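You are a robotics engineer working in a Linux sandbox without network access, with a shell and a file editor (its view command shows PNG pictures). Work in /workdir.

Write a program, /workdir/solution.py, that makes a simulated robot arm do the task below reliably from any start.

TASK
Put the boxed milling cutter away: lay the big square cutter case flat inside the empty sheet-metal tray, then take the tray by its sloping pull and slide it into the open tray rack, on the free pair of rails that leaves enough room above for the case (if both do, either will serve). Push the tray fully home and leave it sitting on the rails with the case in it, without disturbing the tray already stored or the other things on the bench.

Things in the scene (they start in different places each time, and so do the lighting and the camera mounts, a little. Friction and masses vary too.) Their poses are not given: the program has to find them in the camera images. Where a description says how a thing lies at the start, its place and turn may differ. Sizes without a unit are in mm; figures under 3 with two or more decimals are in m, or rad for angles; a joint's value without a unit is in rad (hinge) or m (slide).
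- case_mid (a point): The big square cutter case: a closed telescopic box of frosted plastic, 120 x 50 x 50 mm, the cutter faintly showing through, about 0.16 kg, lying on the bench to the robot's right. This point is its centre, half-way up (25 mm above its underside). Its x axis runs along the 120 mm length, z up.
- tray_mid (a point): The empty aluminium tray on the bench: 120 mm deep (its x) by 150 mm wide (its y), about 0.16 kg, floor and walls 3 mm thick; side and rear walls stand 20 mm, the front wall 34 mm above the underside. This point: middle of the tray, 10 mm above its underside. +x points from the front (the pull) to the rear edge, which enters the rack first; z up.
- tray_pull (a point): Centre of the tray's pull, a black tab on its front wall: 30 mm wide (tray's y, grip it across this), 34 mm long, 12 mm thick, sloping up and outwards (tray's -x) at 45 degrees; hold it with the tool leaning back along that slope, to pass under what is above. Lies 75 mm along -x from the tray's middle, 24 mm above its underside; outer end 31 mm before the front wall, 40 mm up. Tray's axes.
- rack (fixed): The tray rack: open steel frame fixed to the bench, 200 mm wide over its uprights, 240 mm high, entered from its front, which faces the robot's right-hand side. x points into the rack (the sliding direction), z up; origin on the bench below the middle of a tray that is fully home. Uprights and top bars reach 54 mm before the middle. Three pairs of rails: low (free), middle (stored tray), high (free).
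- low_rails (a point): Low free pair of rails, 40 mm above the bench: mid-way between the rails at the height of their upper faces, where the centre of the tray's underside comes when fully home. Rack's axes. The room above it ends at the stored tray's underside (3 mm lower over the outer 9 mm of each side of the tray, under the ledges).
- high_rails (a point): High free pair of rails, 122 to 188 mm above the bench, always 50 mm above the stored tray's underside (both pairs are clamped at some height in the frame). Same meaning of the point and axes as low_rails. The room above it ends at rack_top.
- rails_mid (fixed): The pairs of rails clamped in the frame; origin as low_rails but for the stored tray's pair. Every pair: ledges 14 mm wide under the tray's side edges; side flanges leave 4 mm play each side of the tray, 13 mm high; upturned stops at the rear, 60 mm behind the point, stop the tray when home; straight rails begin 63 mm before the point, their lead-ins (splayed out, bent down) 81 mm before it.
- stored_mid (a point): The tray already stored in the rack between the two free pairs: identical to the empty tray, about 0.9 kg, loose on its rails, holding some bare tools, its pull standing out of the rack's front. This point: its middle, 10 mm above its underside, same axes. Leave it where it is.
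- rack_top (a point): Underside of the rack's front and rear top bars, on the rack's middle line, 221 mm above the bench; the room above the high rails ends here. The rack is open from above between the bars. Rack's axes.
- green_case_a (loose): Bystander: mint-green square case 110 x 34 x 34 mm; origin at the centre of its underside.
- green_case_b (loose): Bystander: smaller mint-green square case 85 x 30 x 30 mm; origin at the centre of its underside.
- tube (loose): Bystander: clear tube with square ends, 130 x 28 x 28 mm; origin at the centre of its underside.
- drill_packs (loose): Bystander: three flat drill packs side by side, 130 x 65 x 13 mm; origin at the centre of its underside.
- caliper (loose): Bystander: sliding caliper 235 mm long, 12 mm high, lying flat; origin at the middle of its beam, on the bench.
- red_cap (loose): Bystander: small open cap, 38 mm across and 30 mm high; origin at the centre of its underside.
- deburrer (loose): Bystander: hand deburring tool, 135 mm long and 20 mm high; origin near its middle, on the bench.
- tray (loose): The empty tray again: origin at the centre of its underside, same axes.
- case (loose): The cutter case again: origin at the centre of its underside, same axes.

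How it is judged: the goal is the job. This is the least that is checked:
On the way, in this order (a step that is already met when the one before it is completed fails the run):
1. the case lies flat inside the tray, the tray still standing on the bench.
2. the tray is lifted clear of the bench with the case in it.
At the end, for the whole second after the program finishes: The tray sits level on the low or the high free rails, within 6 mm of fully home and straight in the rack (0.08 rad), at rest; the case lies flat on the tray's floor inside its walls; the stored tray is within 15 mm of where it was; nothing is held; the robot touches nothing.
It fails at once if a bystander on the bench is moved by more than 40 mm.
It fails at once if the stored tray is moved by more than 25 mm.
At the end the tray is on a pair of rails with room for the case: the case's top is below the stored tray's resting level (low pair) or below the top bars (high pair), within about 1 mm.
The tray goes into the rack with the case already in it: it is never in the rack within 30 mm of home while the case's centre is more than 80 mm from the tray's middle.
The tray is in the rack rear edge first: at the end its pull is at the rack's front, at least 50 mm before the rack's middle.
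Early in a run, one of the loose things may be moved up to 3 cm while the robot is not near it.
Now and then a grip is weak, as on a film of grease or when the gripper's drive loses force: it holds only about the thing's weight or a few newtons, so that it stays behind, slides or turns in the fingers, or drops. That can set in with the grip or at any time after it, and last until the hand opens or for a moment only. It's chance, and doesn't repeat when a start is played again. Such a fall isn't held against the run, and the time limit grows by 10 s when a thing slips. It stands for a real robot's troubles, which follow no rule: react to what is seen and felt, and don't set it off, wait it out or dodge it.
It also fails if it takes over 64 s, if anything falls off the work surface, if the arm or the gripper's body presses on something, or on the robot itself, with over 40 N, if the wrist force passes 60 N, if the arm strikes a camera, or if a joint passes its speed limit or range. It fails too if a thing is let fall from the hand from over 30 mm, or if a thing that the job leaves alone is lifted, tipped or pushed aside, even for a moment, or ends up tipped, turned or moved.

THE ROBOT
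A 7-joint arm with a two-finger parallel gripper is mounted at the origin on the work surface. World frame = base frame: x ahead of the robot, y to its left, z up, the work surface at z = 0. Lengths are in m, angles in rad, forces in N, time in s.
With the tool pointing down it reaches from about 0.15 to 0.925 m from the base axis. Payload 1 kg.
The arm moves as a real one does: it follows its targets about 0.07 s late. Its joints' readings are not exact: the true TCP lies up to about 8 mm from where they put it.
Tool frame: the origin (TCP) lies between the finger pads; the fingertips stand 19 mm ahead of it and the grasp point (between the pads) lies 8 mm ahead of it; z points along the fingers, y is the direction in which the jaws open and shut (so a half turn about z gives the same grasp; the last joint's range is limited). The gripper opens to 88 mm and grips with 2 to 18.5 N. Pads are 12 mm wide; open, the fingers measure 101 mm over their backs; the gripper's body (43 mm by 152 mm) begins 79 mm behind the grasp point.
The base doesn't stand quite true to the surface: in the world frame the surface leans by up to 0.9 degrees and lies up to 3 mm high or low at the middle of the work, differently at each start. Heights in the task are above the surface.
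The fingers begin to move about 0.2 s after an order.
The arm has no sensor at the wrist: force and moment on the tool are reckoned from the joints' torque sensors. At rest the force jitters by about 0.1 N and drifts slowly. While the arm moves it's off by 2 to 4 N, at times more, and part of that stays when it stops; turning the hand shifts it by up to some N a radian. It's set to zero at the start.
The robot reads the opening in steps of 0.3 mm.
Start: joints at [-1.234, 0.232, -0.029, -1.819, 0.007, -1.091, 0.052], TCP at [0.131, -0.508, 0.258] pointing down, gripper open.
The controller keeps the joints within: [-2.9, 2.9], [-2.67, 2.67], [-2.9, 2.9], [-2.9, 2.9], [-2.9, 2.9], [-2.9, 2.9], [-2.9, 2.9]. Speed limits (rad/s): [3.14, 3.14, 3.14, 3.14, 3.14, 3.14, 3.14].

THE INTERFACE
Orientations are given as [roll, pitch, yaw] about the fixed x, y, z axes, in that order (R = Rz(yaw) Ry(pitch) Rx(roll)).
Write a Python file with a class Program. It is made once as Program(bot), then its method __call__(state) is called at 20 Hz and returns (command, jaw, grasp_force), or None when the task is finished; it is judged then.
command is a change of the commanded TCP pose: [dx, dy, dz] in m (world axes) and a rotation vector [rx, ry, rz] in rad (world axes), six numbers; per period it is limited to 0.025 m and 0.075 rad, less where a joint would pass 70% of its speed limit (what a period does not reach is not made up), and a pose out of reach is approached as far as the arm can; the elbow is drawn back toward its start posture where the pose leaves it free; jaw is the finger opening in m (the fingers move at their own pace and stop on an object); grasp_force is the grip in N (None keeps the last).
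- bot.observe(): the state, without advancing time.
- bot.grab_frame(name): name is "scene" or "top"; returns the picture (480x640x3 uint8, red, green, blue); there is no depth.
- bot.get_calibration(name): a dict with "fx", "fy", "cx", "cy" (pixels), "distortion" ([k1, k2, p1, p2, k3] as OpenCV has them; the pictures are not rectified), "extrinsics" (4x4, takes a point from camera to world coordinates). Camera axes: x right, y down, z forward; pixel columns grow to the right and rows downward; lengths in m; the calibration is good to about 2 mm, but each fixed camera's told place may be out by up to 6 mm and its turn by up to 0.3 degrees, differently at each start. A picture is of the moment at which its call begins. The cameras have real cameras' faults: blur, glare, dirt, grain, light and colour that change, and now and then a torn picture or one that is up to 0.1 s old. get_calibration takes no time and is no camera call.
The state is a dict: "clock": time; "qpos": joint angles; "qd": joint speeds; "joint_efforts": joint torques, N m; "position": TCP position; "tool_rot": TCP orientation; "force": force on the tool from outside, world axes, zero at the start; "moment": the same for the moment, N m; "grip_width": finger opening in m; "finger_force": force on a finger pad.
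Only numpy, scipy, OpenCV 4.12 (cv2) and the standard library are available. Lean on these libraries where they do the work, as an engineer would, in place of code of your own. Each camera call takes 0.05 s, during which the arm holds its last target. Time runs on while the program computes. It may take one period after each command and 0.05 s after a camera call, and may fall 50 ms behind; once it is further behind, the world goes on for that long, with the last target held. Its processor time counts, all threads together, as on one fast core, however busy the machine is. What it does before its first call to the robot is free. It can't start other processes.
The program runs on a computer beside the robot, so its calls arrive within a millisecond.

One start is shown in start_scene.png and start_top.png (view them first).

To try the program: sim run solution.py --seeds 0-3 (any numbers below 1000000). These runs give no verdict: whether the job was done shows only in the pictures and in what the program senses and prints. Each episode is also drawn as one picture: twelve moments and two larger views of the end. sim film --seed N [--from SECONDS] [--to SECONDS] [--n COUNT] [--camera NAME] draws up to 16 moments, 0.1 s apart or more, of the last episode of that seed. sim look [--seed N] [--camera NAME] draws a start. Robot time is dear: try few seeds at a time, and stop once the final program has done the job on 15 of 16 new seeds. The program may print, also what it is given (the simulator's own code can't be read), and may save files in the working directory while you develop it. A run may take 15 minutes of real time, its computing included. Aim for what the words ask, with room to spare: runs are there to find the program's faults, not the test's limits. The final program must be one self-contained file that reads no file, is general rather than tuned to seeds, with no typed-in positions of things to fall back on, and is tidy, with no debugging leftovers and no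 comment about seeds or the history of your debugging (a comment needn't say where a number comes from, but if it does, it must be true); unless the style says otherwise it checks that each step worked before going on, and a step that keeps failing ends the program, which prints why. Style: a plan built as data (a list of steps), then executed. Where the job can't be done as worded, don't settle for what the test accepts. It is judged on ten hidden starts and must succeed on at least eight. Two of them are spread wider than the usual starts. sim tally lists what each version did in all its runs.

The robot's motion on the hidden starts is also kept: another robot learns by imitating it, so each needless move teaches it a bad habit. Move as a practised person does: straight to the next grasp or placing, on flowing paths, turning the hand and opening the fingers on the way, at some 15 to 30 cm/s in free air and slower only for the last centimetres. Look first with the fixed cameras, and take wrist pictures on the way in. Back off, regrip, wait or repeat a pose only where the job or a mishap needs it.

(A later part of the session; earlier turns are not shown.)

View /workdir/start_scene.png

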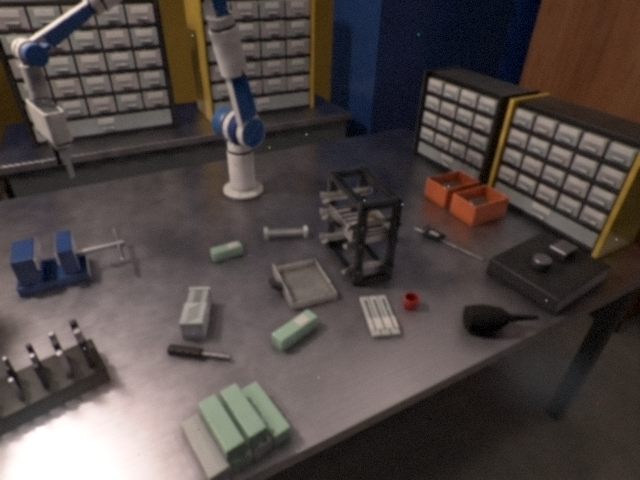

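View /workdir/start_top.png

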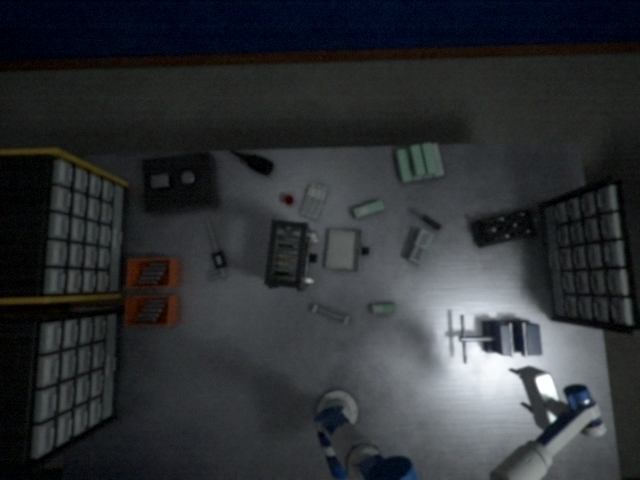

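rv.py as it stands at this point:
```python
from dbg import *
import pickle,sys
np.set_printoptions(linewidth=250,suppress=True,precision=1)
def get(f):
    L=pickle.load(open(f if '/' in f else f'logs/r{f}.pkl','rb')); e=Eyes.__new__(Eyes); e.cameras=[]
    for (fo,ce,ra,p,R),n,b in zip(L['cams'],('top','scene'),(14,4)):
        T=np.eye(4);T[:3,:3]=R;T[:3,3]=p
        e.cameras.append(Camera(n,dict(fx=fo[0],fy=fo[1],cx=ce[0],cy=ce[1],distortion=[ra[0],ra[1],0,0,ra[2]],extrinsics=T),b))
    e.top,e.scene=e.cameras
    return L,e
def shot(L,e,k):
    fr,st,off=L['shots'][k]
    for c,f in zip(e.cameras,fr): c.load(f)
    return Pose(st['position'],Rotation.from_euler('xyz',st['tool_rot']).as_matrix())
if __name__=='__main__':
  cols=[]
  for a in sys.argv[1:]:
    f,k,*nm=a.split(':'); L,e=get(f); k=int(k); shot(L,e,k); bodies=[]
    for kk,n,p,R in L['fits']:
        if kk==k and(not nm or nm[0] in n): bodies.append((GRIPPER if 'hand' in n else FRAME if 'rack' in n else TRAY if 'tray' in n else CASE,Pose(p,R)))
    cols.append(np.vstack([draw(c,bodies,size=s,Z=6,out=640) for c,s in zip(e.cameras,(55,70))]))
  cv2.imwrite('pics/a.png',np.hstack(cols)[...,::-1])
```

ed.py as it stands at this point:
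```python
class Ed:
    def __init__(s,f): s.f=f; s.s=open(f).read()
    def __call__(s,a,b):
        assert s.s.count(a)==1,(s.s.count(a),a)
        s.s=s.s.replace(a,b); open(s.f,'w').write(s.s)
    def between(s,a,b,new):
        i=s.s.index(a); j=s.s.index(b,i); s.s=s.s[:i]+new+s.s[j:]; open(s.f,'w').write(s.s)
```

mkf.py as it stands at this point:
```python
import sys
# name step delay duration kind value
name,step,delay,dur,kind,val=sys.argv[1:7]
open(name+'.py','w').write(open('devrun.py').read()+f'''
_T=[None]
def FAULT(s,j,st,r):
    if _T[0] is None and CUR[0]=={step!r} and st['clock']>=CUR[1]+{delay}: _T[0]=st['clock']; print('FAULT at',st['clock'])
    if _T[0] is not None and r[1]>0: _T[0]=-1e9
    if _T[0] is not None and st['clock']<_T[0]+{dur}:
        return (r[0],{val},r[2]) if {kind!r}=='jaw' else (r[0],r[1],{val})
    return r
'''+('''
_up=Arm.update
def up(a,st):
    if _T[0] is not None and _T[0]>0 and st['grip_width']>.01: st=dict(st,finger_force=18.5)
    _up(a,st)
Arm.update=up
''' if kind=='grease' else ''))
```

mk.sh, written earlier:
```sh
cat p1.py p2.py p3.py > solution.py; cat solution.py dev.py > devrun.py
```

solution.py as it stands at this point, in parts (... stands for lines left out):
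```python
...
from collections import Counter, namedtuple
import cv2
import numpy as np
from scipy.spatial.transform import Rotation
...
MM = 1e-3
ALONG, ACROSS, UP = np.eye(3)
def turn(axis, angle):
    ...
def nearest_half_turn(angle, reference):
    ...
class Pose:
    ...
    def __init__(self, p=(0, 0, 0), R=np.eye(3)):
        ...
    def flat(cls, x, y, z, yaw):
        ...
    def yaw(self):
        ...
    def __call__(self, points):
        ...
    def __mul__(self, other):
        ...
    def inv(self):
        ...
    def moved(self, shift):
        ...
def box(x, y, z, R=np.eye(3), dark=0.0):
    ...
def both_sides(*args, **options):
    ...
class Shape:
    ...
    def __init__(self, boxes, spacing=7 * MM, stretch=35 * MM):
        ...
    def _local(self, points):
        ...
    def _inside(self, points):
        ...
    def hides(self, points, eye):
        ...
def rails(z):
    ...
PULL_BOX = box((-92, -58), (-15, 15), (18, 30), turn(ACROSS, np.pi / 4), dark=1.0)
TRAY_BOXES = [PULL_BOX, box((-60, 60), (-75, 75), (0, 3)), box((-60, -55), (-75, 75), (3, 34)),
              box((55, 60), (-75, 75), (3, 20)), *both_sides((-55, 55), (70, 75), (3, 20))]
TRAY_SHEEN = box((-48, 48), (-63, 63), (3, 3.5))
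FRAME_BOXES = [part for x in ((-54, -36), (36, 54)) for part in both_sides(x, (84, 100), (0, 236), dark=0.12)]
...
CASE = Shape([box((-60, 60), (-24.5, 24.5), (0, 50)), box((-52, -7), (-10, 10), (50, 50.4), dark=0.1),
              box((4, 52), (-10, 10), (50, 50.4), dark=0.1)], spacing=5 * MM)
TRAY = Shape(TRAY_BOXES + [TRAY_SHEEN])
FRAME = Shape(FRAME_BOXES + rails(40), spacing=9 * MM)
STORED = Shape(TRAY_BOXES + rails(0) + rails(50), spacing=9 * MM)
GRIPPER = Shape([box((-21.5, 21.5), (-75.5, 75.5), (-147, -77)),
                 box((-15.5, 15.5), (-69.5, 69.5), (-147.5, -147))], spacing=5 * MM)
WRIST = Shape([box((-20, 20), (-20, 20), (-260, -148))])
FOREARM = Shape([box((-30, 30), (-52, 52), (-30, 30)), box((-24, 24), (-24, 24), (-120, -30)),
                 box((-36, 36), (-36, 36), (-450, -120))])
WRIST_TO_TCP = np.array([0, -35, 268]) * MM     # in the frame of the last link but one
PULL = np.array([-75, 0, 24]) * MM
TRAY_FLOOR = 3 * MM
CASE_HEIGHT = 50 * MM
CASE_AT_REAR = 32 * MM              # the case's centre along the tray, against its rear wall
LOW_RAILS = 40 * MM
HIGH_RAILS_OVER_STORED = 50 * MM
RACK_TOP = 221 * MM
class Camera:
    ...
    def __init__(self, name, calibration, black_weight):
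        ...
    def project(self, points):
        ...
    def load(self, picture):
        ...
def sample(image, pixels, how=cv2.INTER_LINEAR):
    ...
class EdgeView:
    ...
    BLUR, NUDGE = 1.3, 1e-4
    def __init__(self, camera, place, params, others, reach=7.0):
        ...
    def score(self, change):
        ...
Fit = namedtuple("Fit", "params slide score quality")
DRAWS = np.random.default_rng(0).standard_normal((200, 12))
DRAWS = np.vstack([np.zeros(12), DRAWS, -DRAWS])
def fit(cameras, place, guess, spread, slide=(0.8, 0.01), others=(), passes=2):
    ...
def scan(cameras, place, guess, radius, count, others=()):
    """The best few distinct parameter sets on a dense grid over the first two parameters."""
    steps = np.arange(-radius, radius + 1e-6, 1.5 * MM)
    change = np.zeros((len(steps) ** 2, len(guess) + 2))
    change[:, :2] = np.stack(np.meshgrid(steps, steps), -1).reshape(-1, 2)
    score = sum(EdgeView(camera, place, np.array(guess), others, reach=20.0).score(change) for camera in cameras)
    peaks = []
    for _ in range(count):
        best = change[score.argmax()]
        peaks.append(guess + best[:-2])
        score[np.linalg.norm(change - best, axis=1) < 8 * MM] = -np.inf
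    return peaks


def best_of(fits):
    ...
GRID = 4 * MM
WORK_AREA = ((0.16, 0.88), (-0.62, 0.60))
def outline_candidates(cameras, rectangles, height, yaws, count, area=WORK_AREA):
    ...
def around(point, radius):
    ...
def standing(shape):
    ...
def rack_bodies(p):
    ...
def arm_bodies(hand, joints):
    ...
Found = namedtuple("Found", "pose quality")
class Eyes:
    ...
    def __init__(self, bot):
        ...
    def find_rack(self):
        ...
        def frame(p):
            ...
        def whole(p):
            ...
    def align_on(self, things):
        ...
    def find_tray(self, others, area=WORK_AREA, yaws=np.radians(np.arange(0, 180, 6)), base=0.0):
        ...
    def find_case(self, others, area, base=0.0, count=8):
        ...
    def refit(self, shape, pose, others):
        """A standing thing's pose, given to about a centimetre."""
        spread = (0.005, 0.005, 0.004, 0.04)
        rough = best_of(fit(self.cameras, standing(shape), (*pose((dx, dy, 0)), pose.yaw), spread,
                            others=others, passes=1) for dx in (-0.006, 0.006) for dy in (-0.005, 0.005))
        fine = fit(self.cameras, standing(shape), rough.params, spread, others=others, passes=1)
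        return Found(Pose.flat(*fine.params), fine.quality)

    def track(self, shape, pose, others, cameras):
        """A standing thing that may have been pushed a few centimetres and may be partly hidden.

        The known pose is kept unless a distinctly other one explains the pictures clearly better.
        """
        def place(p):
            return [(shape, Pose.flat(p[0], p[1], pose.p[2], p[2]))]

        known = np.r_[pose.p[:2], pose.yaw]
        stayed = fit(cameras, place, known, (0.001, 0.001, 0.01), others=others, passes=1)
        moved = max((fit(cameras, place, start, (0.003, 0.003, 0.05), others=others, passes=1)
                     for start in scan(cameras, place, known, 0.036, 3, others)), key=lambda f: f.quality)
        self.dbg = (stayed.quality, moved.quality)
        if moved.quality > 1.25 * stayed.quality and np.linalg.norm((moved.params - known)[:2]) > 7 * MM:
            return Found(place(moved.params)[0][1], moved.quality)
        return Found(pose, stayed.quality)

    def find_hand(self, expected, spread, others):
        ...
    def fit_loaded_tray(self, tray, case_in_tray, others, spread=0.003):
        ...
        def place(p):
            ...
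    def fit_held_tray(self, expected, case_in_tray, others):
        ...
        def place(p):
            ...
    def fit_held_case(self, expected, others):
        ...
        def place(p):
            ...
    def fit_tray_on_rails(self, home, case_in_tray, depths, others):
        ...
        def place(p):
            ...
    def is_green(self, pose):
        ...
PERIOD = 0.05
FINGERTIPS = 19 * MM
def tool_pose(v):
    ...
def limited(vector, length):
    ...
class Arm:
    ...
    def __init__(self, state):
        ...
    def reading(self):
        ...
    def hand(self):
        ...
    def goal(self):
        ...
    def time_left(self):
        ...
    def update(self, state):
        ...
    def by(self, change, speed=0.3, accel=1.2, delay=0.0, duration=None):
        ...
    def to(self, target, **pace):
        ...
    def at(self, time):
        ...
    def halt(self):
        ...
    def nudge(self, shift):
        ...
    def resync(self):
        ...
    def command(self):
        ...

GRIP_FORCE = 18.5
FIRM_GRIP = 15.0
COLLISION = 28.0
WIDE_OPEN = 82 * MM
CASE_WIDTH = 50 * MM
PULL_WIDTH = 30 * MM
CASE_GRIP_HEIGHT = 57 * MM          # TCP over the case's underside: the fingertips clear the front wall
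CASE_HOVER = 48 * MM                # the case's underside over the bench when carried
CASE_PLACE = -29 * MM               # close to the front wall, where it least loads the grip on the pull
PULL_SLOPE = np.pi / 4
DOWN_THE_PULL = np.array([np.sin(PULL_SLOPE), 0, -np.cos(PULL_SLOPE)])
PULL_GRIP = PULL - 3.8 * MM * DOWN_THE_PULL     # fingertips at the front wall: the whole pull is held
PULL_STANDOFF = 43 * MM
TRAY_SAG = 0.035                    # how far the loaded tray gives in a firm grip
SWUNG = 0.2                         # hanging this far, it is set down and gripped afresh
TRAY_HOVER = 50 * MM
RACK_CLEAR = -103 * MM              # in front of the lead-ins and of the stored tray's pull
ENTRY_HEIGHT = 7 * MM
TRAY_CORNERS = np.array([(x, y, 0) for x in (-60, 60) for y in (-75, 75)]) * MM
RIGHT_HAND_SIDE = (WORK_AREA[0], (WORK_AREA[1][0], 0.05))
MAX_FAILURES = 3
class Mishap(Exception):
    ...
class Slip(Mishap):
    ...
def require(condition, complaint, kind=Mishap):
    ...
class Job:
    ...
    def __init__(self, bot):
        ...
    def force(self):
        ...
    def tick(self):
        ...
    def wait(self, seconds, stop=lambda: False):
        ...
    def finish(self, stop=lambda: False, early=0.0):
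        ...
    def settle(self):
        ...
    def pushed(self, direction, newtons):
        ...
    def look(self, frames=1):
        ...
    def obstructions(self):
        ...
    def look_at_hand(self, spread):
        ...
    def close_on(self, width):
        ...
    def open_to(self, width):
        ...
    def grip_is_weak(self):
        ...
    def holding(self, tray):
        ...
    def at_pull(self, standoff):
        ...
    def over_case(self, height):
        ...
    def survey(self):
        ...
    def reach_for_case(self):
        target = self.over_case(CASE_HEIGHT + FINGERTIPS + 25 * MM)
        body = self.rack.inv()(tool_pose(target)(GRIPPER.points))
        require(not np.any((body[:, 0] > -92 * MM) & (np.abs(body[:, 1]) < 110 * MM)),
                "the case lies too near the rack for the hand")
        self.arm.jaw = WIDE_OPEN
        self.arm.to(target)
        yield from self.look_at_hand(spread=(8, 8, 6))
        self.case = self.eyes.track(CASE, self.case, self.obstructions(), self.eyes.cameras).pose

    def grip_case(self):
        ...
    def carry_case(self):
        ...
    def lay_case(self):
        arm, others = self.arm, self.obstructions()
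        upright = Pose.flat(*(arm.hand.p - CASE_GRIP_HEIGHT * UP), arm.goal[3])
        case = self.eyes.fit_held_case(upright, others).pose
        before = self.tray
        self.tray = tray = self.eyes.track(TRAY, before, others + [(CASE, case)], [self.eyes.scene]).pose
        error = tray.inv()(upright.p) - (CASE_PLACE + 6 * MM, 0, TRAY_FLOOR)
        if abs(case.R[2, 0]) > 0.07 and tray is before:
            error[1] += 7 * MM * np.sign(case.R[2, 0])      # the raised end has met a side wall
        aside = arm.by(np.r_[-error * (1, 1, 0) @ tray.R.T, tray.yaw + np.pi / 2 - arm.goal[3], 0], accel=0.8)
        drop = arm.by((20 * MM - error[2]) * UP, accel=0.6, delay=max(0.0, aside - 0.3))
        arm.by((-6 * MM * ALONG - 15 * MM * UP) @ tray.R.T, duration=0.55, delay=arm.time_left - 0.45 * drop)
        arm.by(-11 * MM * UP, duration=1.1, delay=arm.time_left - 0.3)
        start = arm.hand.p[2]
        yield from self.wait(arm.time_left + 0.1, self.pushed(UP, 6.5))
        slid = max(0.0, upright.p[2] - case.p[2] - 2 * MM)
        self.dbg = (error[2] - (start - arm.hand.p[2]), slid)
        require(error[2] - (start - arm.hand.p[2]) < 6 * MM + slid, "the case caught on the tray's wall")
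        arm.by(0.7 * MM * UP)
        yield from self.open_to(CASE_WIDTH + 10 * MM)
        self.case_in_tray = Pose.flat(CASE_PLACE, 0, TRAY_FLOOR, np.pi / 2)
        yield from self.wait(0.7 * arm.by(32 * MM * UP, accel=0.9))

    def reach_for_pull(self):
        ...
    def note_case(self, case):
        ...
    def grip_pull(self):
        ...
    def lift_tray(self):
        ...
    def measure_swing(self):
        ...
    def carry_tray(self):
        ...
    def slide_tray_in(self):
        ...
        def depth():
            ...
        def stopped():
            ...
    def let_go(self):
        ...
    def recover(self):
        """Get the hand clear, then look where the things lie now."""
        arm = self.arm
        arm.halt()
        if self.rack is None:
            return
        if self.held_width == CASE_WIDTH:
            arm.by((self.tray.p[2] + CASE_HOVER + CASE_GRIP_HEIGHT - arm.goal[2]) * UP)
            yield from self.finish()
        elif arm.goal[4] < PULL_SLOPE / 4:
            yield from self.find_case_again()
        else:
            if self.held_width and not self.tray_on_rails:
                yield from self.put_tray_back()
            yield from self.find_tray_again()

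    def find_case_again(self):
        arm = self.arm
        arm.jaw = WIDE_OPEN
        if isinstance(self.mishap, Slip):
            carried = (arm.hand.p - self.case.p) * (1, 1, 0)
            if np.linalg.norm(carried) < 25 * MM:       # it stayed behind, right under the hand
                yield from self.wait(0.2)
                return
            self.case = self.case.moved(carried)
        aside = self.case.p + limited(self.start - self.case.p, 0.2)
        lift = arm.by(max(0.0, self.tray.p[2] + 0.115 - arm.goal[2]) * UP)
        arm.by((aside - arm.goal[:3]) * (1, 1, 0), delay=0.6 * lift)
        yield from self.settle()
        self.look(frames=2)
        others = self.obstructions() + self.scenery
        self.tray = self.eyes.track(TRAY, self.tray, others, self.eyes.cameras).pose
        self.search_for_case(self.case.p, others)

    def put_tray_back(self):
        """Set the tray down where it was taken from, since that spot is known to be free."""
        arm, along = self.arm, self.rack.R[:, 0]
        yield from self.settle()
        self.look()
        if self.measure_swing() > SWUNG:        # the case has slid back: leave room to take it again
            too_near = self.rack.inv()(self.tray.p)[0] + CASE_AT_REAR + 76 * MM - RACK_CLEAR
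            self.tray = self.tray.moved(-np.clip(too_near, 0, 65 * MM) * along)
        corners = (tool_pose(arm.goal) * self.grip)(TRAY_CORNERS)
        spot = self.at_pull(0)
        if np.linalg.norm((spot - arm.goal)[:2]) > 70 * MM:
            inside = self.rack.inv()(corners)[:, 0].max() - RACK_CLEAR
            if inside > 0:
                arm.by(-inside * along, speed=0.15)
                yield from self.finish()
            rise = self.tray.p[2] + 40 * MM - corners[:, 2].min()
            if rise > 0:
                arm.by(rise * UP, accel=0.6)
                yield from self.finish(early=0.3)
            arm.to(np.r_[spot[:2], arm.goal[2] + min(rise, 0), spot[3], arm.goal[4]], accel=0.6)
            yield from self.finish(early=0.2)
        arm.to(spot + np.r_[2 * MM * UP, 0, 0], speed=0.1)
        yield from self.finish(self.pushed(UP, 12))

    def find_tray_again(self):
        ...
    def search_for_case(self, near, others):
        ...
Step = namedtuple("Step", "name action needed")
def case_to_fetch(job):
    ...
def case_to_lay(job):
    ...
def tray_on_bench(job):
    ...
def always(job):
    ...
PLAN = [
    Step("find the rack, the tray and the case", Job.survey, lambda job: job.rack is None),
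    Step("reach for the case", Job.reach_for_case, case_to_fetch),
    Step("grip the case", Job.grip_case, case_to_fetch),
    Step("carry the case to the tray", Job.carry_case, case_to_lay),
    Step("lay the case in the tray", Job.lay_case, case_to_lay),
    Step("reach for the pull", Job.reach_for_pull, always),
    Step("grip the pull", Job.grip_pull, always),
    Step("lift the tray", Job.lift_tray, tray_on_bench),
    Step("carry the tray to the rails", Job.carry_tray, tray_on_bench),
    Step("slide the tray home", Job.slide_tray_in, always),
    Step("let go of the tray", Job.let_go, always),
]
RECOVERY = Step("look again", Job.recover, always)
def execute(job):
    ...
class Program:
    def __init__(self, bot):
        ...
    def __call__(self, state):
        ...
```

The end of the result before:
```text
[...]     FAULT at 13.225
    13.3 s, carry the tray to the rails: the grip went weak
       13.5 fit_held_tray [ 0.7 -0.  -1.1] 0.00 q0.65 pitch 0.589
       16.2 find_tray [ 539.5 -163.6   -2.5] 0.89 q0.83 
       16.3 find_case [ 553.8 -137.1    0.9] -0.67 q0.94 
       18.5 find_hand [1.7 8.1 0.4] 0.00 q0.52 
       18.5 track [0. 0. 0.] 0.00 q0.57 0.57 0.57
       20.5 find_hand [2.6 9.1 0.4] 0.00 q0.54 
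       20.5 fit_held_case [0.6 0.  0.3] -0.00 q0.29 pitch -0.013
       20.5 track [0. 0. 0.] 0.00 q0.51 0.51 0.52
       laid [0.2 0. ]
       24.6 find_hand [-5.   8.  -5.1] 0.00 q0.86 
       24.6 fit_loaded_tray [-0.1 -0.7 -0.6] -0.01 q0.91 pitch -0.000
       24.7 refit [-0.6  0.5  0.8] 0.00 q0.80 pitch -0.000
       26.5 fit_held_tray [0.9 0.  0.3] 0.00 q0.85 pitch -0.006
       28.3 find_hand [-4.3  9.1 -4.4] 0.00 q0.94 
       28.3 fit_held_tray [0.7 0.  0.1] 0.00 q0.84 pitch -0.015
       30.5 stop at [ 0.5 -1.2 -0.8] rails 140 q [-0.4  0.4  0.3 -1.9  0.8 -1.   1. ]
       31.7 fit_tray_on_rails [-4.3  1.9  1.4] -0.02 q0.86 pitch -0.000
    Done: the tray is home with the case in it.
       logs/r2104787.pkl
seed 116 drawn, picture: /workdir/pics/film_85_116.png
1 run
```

```bash
cd /workdir && export OMP_NUM_THREADS=1 OPENBLAS_NUM_THREADS=1; python3 rv.py 2058475:1:hand 2046223:1:hand 2100587:1:hand; cat dbg.py | head -30
```

View /workdir/pics/a.png

```text
from p1 import *
def draw(c,bodies,others=[],size=50,Z=4,out=None,m=None):
    v=EdgeView(c,lambda p:bodies,np.zeros(1),others); px=v.pixels
    if m is None: m=np.round((px.min(0)+px.max(0))/2).astype(int)
    a=cv2.getRectSubPix(c.colour,(2*size+1,2*size+1),(float(m[0]),float(m[1])))
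    a=((a/np.percentile(a,99)).clip(0,1)**0.7*255).astype(np.uint8)
    a=cv2.resize(a,None,fx=Z,fy=Z,interpolation=cv2.INTER_CUBIC)
    for p in px: cv2.circle(a,tuple(np.round(((p-m+size+.5)*Z-.5)).astype(int).tolist()),1,(255,0,0),-1)
    return a if out is None else cv2.resize(a,(out,out),interpolation=cv2.INTER_AREA)
class B:
    def __init__(s,d): s.get_calibration=d.get
```

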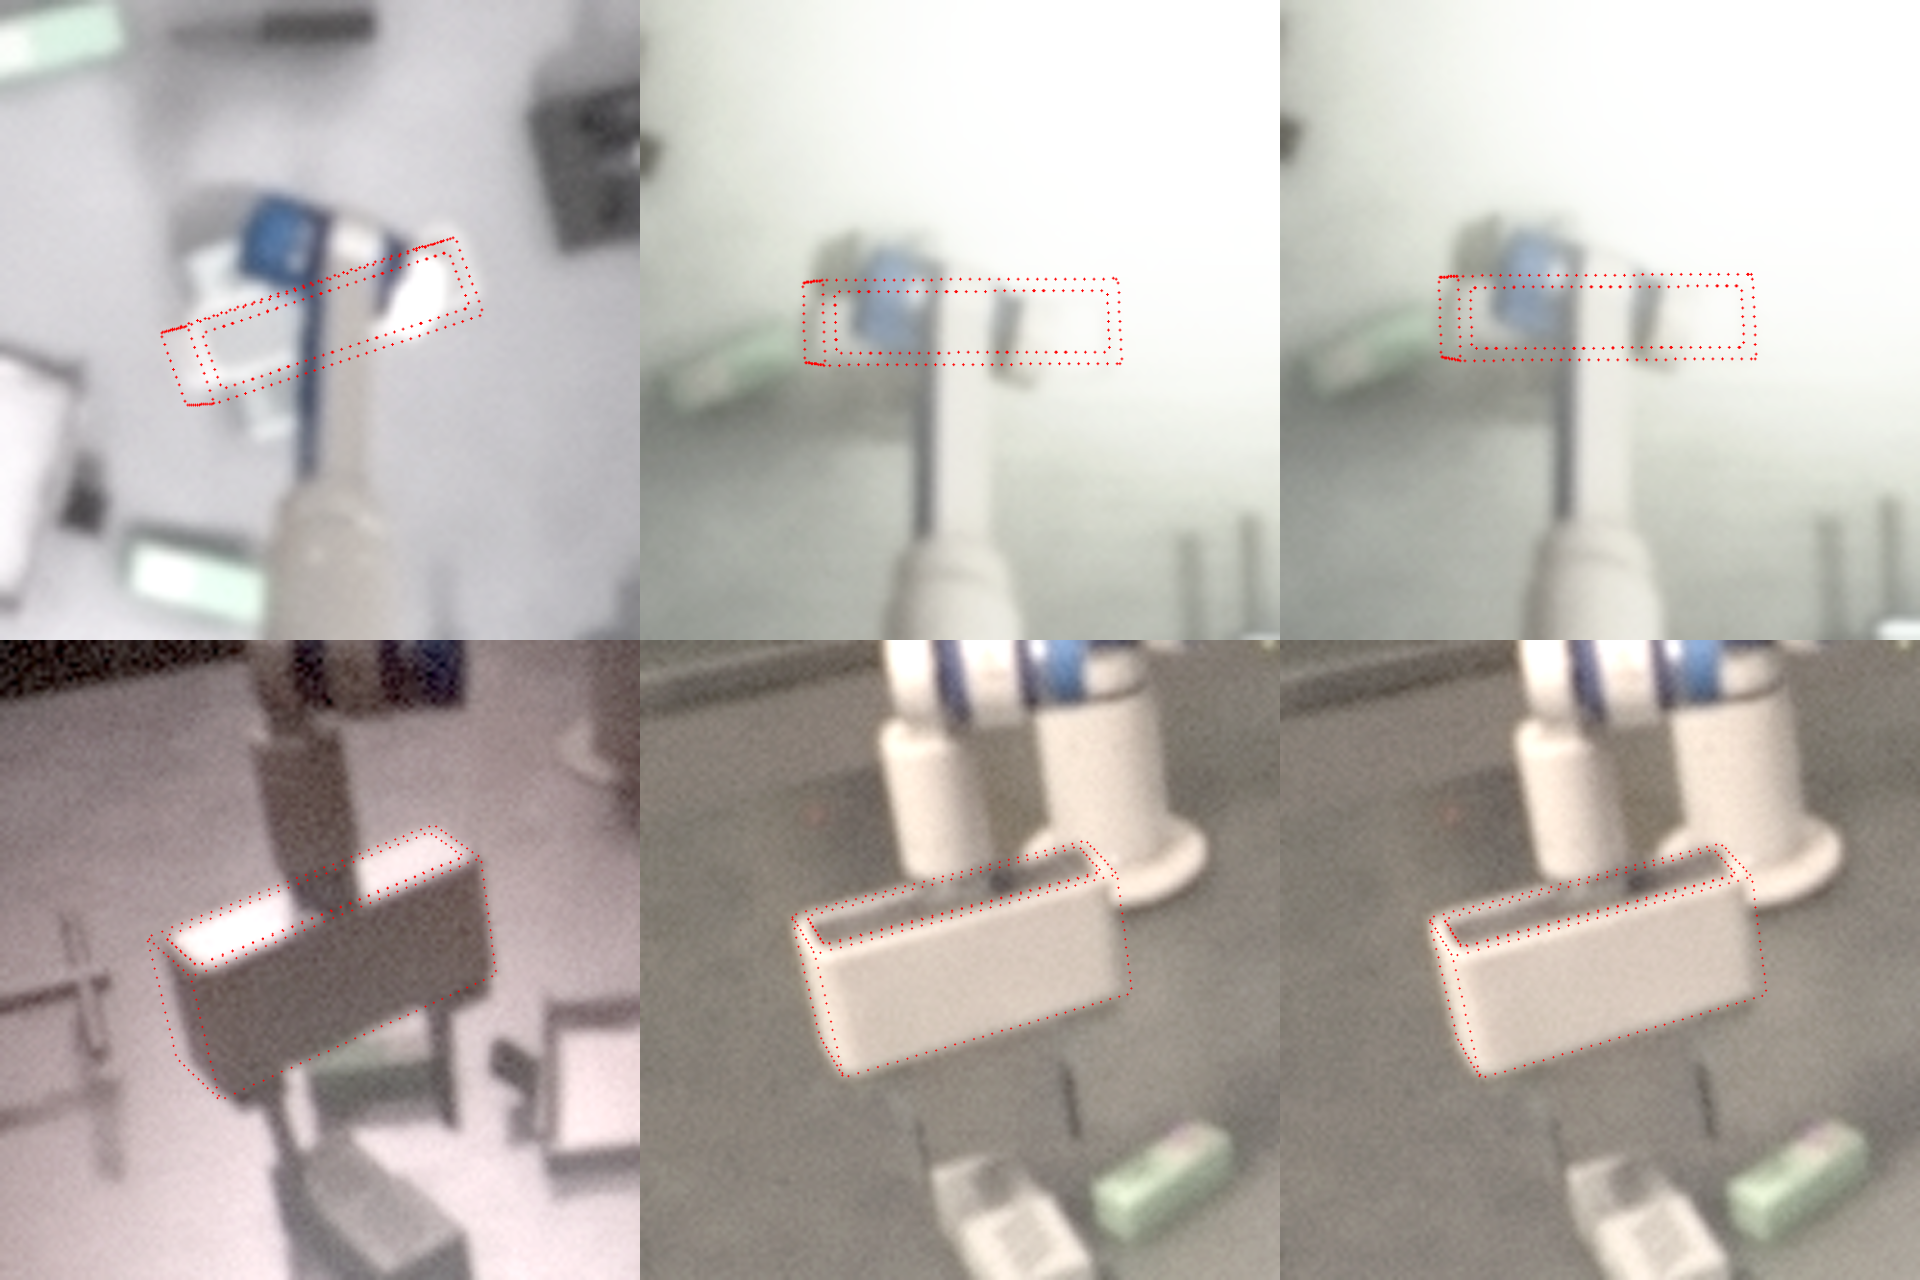

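```bash
cd /workdir && export OMP_NUM_THREADS=1 OPENBLAS_NUM_THREADS=1; cat > t24.py <<'E'
from rv import *
import glob
A=[]
for f in sorted(glob.glob('logs/r*.pkl')):
    L,e=get(f); F=L['fits']
    ks=[x[0] for x in F if x[1]=='fit_loaded_tray']
    if not ks or '1994827' in f: continue
    hp=[x for x in F if x[0]==ks[0] and x[1]=='find_hand'][0]; ref=hp[2]-L['shots'][ks[0]][1]['position']
    H=shot(L,e,1); off=L['shots'][1][2]; q=L['shots'][1][1]['qpos']
    r=[e.find_hand(H.moved(off),(.008,.008,s),arm_bodies(H.moved(off),q)).pose.p-H.p-ref for s in (.006,.003,.002,.0012)]
    print(f[5:13],'prior %.1f'%((off-ref)[2]*1e3),*[x*1e3 for x in r]); A.append([off-ref]+r)
A=np.array(A)*1e3; print(A.mean(0),A.std(0),A[...,2].min(0),A[...,2].max(0),sep='\n')
E
python3 t24.py
```

```text
r1984870 prior -3.6 [ 6.8 -0.3 -3.9] [ 6.5 -0.  -4.2] [ 6.4 -0.2 -4. ] [ 6.8 -0.4 -3.8]
r1984928 prior -2.0 [ 3.7  0.4 -4.3] [ 3.6  0.4 -4.3] [ 3.5  0.2 -4.1] [ 4.   0.5 -3.6]
r1985015 prior -7.3 [ 0.5  1.4 -1.5] [ 0.8  1.6 -1.6] [-6.4  2.4 -6.6] [-6.8  2.3 -6.6]
r1985034 prior 3.9 [5.4 4.4 4.4] [5.7 4.3 4.4] [5.5 4.1 4.4] [5.3 4.3 4.2]
r1992381 prior 0.4 [-0.3  2.2  5.2] [-1.4  2.2  4.2] [-3.9  2.7  2.4] [0.4 1.5 1.5]
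r1995240 prior 5.2 [0.5 1.9 4.8] [0.4 2.  4.8] [0.6 2.1 4.9] [0.6 1.8 4.9]
r1995958 prior -3.6 [2.8 1.1 2.2] [2.3 1.1 1.7] [0.8 1.1 0.6] [-3.9  0.4 -2.5]
r1997070 prior -0.1 [ 3.1  2.8 -2.7] [ 3.3  2.8 -2.6] [ 3.6  2.6 -2.2] [ 4.4  2.8 -1.6]
r2036798 prior -1.5 [0.6 0.6 3.5] [-0.5  0.3  2.8] [-0.2  0.5  0. ] [-0.9  0.3 -0.4]
r2036882 prior 2.6 [2.1 1.7 5.8] [2.1 1.7 5.5] [1.7 1.6 4.9] [1.4 1.6 3.8]
r2036925 prior -4.0 [2.9 1.  1.5] [2.6 1.1 1. ] [1.7 1.1 0.3] [-0.6  1.3 -1.6]
r2036971 prior -1.2 [2.3 3.6 3.3] [0.8 3.7 2.3] [-0.2  3.7  1.4] [-2.1  4.  -0.1]
r2046223 prior 1.4 [11.5  0.8  9.8] [4.4 2.4 4.5] [2.9 2.4 3.4] [1.3 2.5 2.5]
r2054061 prior 0.2 [0.1 1.  1.3] [-0.3  1.2  1. ] [-0.2  1.1  1.3] [-0.3  1.1  0.9]
r2058475 prior -1.4 [-5.  -0.9 -7.8] [ 2.4 -1.1 -3.2] [ 2.7 -1.5 -2.9] [ 3.5 -2.4 -2.2]
r2093746 prior 4.3 [0.3 2.5 3.5] [0.1 2.6 3.4] [0.2 2.5 3.4] [0.4 2.6 3.7]
r2096719 prior -2.0 [-1.1  1.4 -1.5] [-0.8  1.7 -1.4] [-1.   1.5 -1.5] [-1.1  1.6 -1.6]
r2100587 prior 2.6 [7.1 1.5 6. ] [6.6 1.6 5.7] [5.  1.4 4.7] [4.  1.6 4. ]
r2104787 prior 2.2 [4.1 2.4 2. ] [4.  2.7 2. ] [4.  2.6 1.9] [4.1 2.6 2. ]
[[ 0.9 -3.5 -0.2]
 [ 2.5  1.6  1.7]
 [ 2.2  1.7  1.4]
 [ 1.4  1.7  0.6]
 [ 1.1  1.6  0.2]]
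[[5.4 4.2 3.2]
 [3.5 1.2 4.2]
 [2.4 1.3 3.2]
 [3.1 1.3 3.3]
 [3.3 1.5 3.1]]
[-7.3 -7.8 -4.3 -6.6 -6.6]
[5.2 9.8 5.7 4.9 4.9]
```

```bash
cd /workdir && export OMP_NUM_THREADS=1 OPENBLAS_NUM_THREADS=1; cat > e4.py <<'E'
from ed import Ed
R=Ed('p3.py')
R("spread=(8, 8, 6)","spread=(8, 8, 3)")
R("CASE_GRIP_HEIGHT = 57","CASE_GRIP_HEIGHT = 56")
R("""        before = self.tray
        self.tray = tray = self.eyes.track(TRAY, before,""","""        self.tray = tray = self.eyes.track(TRAY, self.tray,""")
R(""" > 0.07 and tray is before:
            error[1] += 7 * MM * np.sign(case.R[2, 0])      # the raised end has met a side wall""",""" > 0.07:                        # the raised end has met a side wall
            error[1] += 5 * MM * np.sign(case.R[2, 0])""")
R.between("        if self.held_width == CASE_WIDTH:\n            arm.by((self.tray","    def put_tray_back",'''        if arm.goal[4] < PULL_SLOPE / 4:
            yield from self.find_case_again()
        else:
            if self.held_width and not self.tray_on_rails:
                yield from self.put_tray_back()
            yield from self.find_tray_again()

    def find_case_again(self):
        arm, slipped = self.arm, isinstance(self.mishap, Slip)
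        carried = (arm.hand.p - self.case.p) * (1, 1, 0)
        if not self.held_width:
            arm.jaw = WIDE_OPEN
        if slipped and np.linalg.norm(carried) < 25 * MM:       # it stayed behind, right under the hand
            yield from self.wait(0.2)
            return
        if slipped or self.held_width:
            self.case = self.case.moved(carried)
        aside = self.case.p + limited(self.start - self.case.p, 0.2)
        lift = arm.by(max(0.0, self.tray.p[2] + 0.115 - arm.goal[2]) * UP)
        arm.by((aside - arm.goal[:3]) * (1, 1, 0), delay=0.6 * lift)
        yield from self.settle()
        self.look(frames=2)
        others = self.obstructions() + self.scenery
        self.tray = self.eyes.track(TRAY, self.tray, others, self.eyes.cameras, radius=48 * MM).pose
        if not self.held_width:
            self.search_for_case(self.case.p, others)

''')
R=Ed('p1.py')
R("def track(self, shape, pose, others, cameras):","def track(self, shape, pose, others, cameras, radius=36 * MM):")
R("scan(cameras, place, known, 0.036, 3, others)","scan(cameras, place, known, radius, 3, others)")
R("others, reach=20.0).score","others, reach=560 * radius).score")
E
python3 e4.py; sh mk.sh; python3 -m pyflakes solution.py; grep -n "def scan" -A12 p1.py
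for s in 1 -1; do cat devrun.py - > fw$s.py <<E
_tr=Eyes.track; _n=[0]
def tr(e,shape,pose,o,c,**k):
    r=_tr(e,shape,pose,o,c,**k)
    if len(c)==1 and not _n[0]:
        _n[0]=1; print('FAULT bias'); return Found(r.pose*Pose((0,$s*0.02,0)),r.quality)
    return r
Eyes.track=tr
E
done; python3 mkf.py fe slide_tray_in 0.9 99 grease 2.5;  python3 mkf.py ff carry_case 1.0 0.15 jaw 0.056
(sim run fw1.py --seeds 117; sim run fw-1.py --seeds 118; sim run fe.py --seeds 119; sim run ff.py --seeds 120 ) 2>&1
```

```text
278:def scan(cameras, place, guess, radius, count, others=()):
279-    """The best few distinct parameter sets on a dense grid over the first two parameters."""
280-    steps = np.arange(-radius, radius + 1e-6, 1.5 * MM)
281-    change = np.zeros((len(steps) ** 2, len(guess) + 2))
282-    change[:, :2] = np.stack(np.meshgrid(steps, steps), -1).reshape(-1, 2)
283-    score = sum(EdgeView(camera, place, np.array(guess), others, reach=560 * radius).score(change) for camera in cameras)
284-    peaks = []
285-    for _ in range(count):
286-        best = change[score.argmax()]
287-        peaks.append(guess + best[:-2])
288-        score[np.linalg.norm(change - best, axis=1) < 8 * MM] = -np.inf
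289-    return peaks
290-
seed 117: ran (36.28 s, 3.08 s of it while the program computed)
  peaks (forces smoothed over 0.04 s; joint_speed as a share of its limit): {'wrist_N': 20.92, 'joint_speed': 0.3}
  printed:
       0.2 find_rack [624.2 276.2   0. ] 1.24 q0.95 h 102
       0.2 find_tray [ 509.9 -147.8   -9.4] 1.16 q1.00 
       0.2 find_case [ 504.6 -423.5   -9.6] 0.05 q0.90 
       0.2 refit [ 0.4 -0.2  0.1] -0.00 q1.02 pitch -0.000
       0.2 refit [0.1 0.2 0.1] 0.00 q0.90 pitch -0.000
       4.1 find_hand [-0.4  9.  -4.9] 0.00 q0.89 
       4.1 track [0. 0. 0.] 0.00 q0.73 0.73 0.74
       4.8 track [-17.7  -3.6   0. ] 0.00 q0.97 0.47 0.97
       6.8 find_hand [-2.9 10.6 -4.9] 0.00 q0.93 
       6.8 fit_held_case [1.  0.  0.9] 0.00 q0.75 pitch -0.021
       6.8 track [0. 0. 0.] -0.00 q0.84 0.84 0.86
    FAULT bias
    7.5 s, lay the case in the tray: the case caught on the tray's wall
       9.1 track [ -1.1 -16.2   0. ] 0.00 q1.00 0.56 1.00
       10.4 find_hand [-3.   9.9 -4.8] 0.00 q0.96 
       10.4 fit_held_case [ 8.2 -0.   0.5] 0.00 q0.76 pitch -0.164
       10.4 track [-10.   39.5   0. ] -0.02 q0.21 0.10 0.21
       laid [-2.1  0. ]
       15.0 find_hand [ 0.5  5.9 -5.6] 0.00 q0.83 
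       15.0 fit_loaded_tray [-9.8 -7.8 -0.8] 0.00 q0.34 pitch -0.000
    15.0 s, reach for the pull: the tray is not where it was
       15.9 find_tray [545.3 -87.9  -8.7] 1.54 q0.90 
       16.0 find_case [ 456.8 -189.    -5.9] -0.44 q0.86 
       18.2 find_hand [-1.1  9.4 -3.3] 0.00 q0.95 
       18.2 track [0. 0. 0.] -0.00 q0.78 0.78 0.76
       20.4 find_hand [-1.2  9.5 -3.3] 0.00 q0.87 
       20.4 fit_held_case [-0.   0.   0.1] -0.00 q0.73 pitch 0.001
       20.4 track [-7.  10.1  0. ] 0.04 q0.80 0.54 0.80
       laid [3.6 0. ]
       24.2 find_hand [-1.7  8.6 -4.7] 0.00 q0.89 
       24.2 fit_loaded_tray [ 0.  -2.4  1.5] 0.00 q0.84 pitch -0.000
       24.4 refit [3.7 1.3 1. ] 0.02 q0.86 pitch -0.000
    25.5 s, lift the tray: the grip went weak
       25.8 fit_held_tray [ 1.6 -0.  -0.6] 0.00 q0.70 pitch 0.075
       27.2 find_tray [538.5 -90.7  -7.7] 1.55 q0.84 
       27.4 find_case [ 535.2 -119.6   -3.7] -0.04 q0.91 
       laid [3.6 0. ]
       27.9 find_hand [-2.7  9.1 -4.9] 0.00 q0.89 
       27.9 fit_loaded_tray [-0.2  0.2  0.3] -0.00 q0.86 pitch -0.000
       28.0 refit [0.2 0.3 0.8] 0.00 q0.88 pitch -0.000
       29.8 fit_held_tray [0.7 0.  0.2] 0.00 q0.83 pitch -0.007
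       31.7 find_hand [-3.3  9.8 -3.5] 0.00 q0.94 
       31.7 fit_held_tray [1.1 0.  0.1] 0.00 q0.82 pitch -0.016
       33.8 stop at [ 0.1 -2.1 -1.4] rails 152 q [-0.2  0.4  0.3 -1.9  1.  -0.7  1.3]
       35.0 fit_tray_on_rails [ 1.8  2.5 -1.7] -0.00 q0.90 pitch -0.000
    Done: the tray is home with the case in it.
       logs/r2116113.pkl
seed 117 drawn, picture: /workdir/pics/film_86_117.png
1 run
seed 118: ran (43.15 s, 3.0 s of it while the program computed)
  peaks (forces smoothed over 0.04 s; joint_speed as a share of its limit): {'wrist_N': 21.9, 'joint_speed': 0.32}
  printed:
       0.2 find_rack [535.8 365.8   0. ] 1.46 q0.89 h 83
       0.2 find_tray [ 442.5 -149.8   -2.3] 0.72 q0.85 
       0.2 find_case [ 541.6 -370.8   -5. ] -0.18 q0.92 
       0.2 refit [-0.5 -0.2  0.2] -0.00 q0.85 pitch -0.000
       0.2 refit [-0.2 -0.3  0. ] -0.00 q0.93 pitch -0.000
       4.3 find_hand [ 0.6  6.8 -2. ] 0.00 q0.70 
       4.3 track [0. 0. 0.] 0.00 q0.81 0.81 0.80
       5.0 track [0. 0. 0.] -0.00 q0.83 0.83 0.83
       7.0 find_hand [-2.3  5.8 -2. ] 0.00 q0.71 
       7.0 fit_held_case [ 0.4 -0.  -0.1] -0.00 q0.49 pitch -0.007
       7.0 track [0. 0. 0.] -0.00 q0.57 0.57 0.56
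    FAULT bias
       laid [5.7 0. ]
       10.7 find_hand [-4.2  4.8 -3. ] 0.00 q1.08 
       10.7 fit_loaded_tray [-6.5  1.9  0.7] 0.00 q0.65 pitch -0.000
       10.8 refit [-4.3 -6.3 -0.2] -0.02 q0.77 pitch -0.000
    11.2 s, grip the pull: a finger struck something
       12.0 find_tray [ 457.  -148.9   10.7] 0.63 q0.73 
       12.2 find_case [ 441.  -178.7    8.5] -0.91 q0.81 
       laid [5.7 0. ]
       13.2 find_hand [-4.5  5.3 -2.5] 0.00 q1.05 
       13.2 fit_loaded_tray [-0.6  0.1 -1.5] 0.00 q0.80 pitch -0.000
       13.3 refit [ 0.3  0.5 -4.1] 0.00 q0.81 pitch -0.000
    14.4 s, grip the pull: the fingers missed it
       15.7 find_tray [ 471.5 -160.7   12.4] 0.57 q0.70 
       15.8 find_case [ 451.8 -187.     5.3] -0.97 q0.80 
       18.0 find_hand [-1.9  5.  -1.8] 0.00 q0.76 
       18.0 track [0. 0. 0.] 0.00 q0.48 0.48 0.55
       19.7 find_hand [-1.6  4.8 -1.8] 0.00 q0.71 
       19.7 fit_held_case [-6.5  0.   2.4] 0.00 q0.42 pitch 0.130
       19.7 track [ 11.2 -25.1   0. ] 0.04 q0.47 0.35 0.47
       laid [-8.4  0. ]
       24.5 find_hand [-4.3  5.5 -2.5] 0.00 q1.06 
       24.5 fit_loaded_tray [-5.3 12.2 -8.8] 0.00 q0.66 pitch -0.000
       24.6 refit [-5.5 -3.6  1.6] 0.00 q0.73 pitch -0.000
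    25.2 s, grip the pull: a finger struck something
       26.1 find_tray [ 444.7 -163.9    2.6] 0.65 q0.69 
       26.2 find_case [ 435.1 -196.2    8.9] -0.98 q0.76 
       28.4 find_hand [-1.9  5.2 -1.8] 0.00 q0.72 
       28.4 track [-13.4  12.1   0. ] -0.01 q0.35 0.19 0.35
       30.0 find_hand [-2.1  4.8 -1.8] 0.00 q0.74 
       30.0 fit_held_case [ 0.2  0.  -2.5] -0.00 q0.36 pitch -0.005
       30.0 track [0. 0. 0.] 0.00 q0.49 0.49 0.56
       laid [-4.5  0.5]
       34.2 find_hand [-4.   4.7 -2.4] 0.00 q1.06 
       34.2 fit_loaded_tray [-4.5  0.1 -5. ] 0.04 q0.83 pitch -0.000
       34.3 refit [ 0.9 -5.3 -1.9] 0.11 q0.95 pitch -0.000
       36.2 fit_held_tray [ 1.  -0.  -0.3] 0.00 q0.84 pitch 0.018
       38.5 find_hand [-4.8  6.9 -3.3] 0.00 q0.93 
       38.5 fit_held_tray [ 0.1  0.  -0.7] 0.00 q0.86 pitch 0.001
       40.6 stop at [ 0.9 -2.5  1.2] rails 133 q [-0.1  0.4  0.4 -2.   1.  -0.7  1.1]
       41.8 fit_tray_on_rails [-4.7 -1.9  1.6] -0.02 q0.90 pitch -0.000
    Done: the tray is home with the case in it.
       logs/r2121245.pkl
seed 118 drawn, picture: /workdir/pics/film_87_118.png
1 run
seed 119: ran (19.94 s, 2.19 s of it while the program computed)
  peaks (forces smoothed over 0.04 s; joint_speed as a share of its limit): {'wrist_N': 15.35, 'joint_speed': 0.25}
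  printed:
       0.2 find_rack [567.  278.8   0. ] 1.08 q0.91 h 99
       0.2 find_tray [509.8 -63.2  -2.7] 1.54 q0.90 
       0.2 find_case [ 570.3 -326.7   -5.2] 0.31 q0.95 
       0.2 refit [ 1.  -0.7  0.4] -0.01 q0.90 pitch -0.000
       0.2 refit [0.4 0.1 0.2] -0.00 q0.97 pitch -0.000
       4.6 find_hand [-5.8 10.2 -5.1] 0.00 q0.64 
       4.6 track [-22. -10.   0.] -0.00 q0.73 0.23 0.73
       5.4 track [0. 0. 0.] -0.00 q0.90 0.90 0.90
       7.5 find_hand [-7.6 14.8 -5.1] 0.00 q0.45 
       7.5 fit_held_case [0.8 0.  1.9] -0.00 q0.39 pitch -0.015
       7.5 track [0. 0. 0.] -0.00 q0.69 0.69 0.69
       laid [-2.5  0. ]
       11.6 find_hand [-4.4 10.3 -1.4] 0.00 q0.79 
       11.6 fit_loaded_tray [-2.1  0.9 -0.3] -0.00 q0.88 pitch -0.000
       11.7 refit [-0.9  0.7 -0.1] -0.01 q0.76 pitch -0.000
       13.6 fit_held_tray [ 1.6  0.  -3.1] 0.00 q0.75 pitch 0.109
       15.4 find_hand [-0.   9.7  0.5] 0.00 q0.79 
       15.4 fit_held_tray [ 2.6 -0.  -1. ] 0.00 q0.74 pitch 0.103
    FAULT at 16.2917
       17.4 stop at [ 2.3 -0.8  0.1] rails 149 q [-0.2  0.3  0.2 -2.2  1.4 -0.7  0.9]
       18.6 fit_tray_on_rails [-4.6  1.7  1.5] -0.00 q0.83 pitch -0.000
    Done: the tray is home with the case in it.
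       logs/r2123713.pkl
seed 119 drawn, picture: /workdir/pics/film_88_119.png
1 run
seed 120: ran (24.23 s, 2.33 s of it while the program computed)
  peaks (forces smoothed over 0.04 s; joint_speed as a share of its limit): {'wrist_N': 15.72, 'joint_speed': 0.41}
  printed:
       0.2 find_rack [628.1 268.6   0. ] 1.34 q0.90 h 109
       0.2 find_tray [ 440.7 -163.3    7.2] 0.79 q0.91 
       0.2 find_case [ 520.9 -313.8    6.1] 0.37 q0.95 
       0.2 refit [ 0.  -0.1 -0.1] -0.00 q0.91 pitch -0.000
       0.2 refit [-0.2 -0.1  0.1] 0.00 q0.96 pitch -0.000
       4.3 find_hand [3.6 1.6 5.7] 0.00 q0.56 
       4.3 track [0. 0. 0.] 0.00 q0.76 0.76 0.76
       5.0 track [-25.7   9.1   0. ] 0.02 q0.83 0.20 0.83
    FAULT at 6.2083
    6.8 s, carry the case to the tray: it slipped out of the fingers
       8.2 track [0. 0. 0.] 0.00 q0.76 0.76 0.82
       8.2 find_case [ 421.6 -199.5   12.9] -0.86 q0.50 
       9.5 find_hand [ 4.8 -0.5  5.4] 0.00 q0.42 
       9.5 track [0. 0. 0.] -0.00 q0.29 0.29 0.35
       11.2 find_hand [ 4.  -1.1  5.4] 0.00 q0.40 
       11.2 fit_held_case [-8.3 -0.   6.7] -0.00 q0.40 pitch 0.166
       11.2 track [0. 0. 0.] 0.00 q0.58 0.58 0.56
       laid [-6.  0.]
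       15.6 find_hand [ 5.6 -3.8  6.8] 0.00 q0.80 
       15.6 fit_loaded_tray [-4.4  1.8 -0. ] 0.01 q0.69 pitch -0.000
       15.7 refit [5.8 0.5 0.1] 0.00 q0.57 pitch -0.000
       17.5 fit_held_tray [0.2 0.  0.3] 0.00 q0.69 pitch 0.004
       19.7 find_hand [-0.1 -2.3  4.8] 0.00 q0.69 
       19.7 fit_held_tray [0.2 0.  0.1] 0.00 q0.78 pitch -0.001
       21.7 stop at [-0.7 -0.8  0. ] rails 40 q [-0.3  0.7  0.4 -1.9  1.  -0.6  1. ]
       22.9 fit_tray_on_rails [ 0.1  0.2 -1.1] -0.00 q1.51 pitch -0.000
    Done: the tray is home with the case in it.
       logs/r2126842.pkl
seed 120 drawn, picture: /workdir/pics/film_89_120.png
1 run
```

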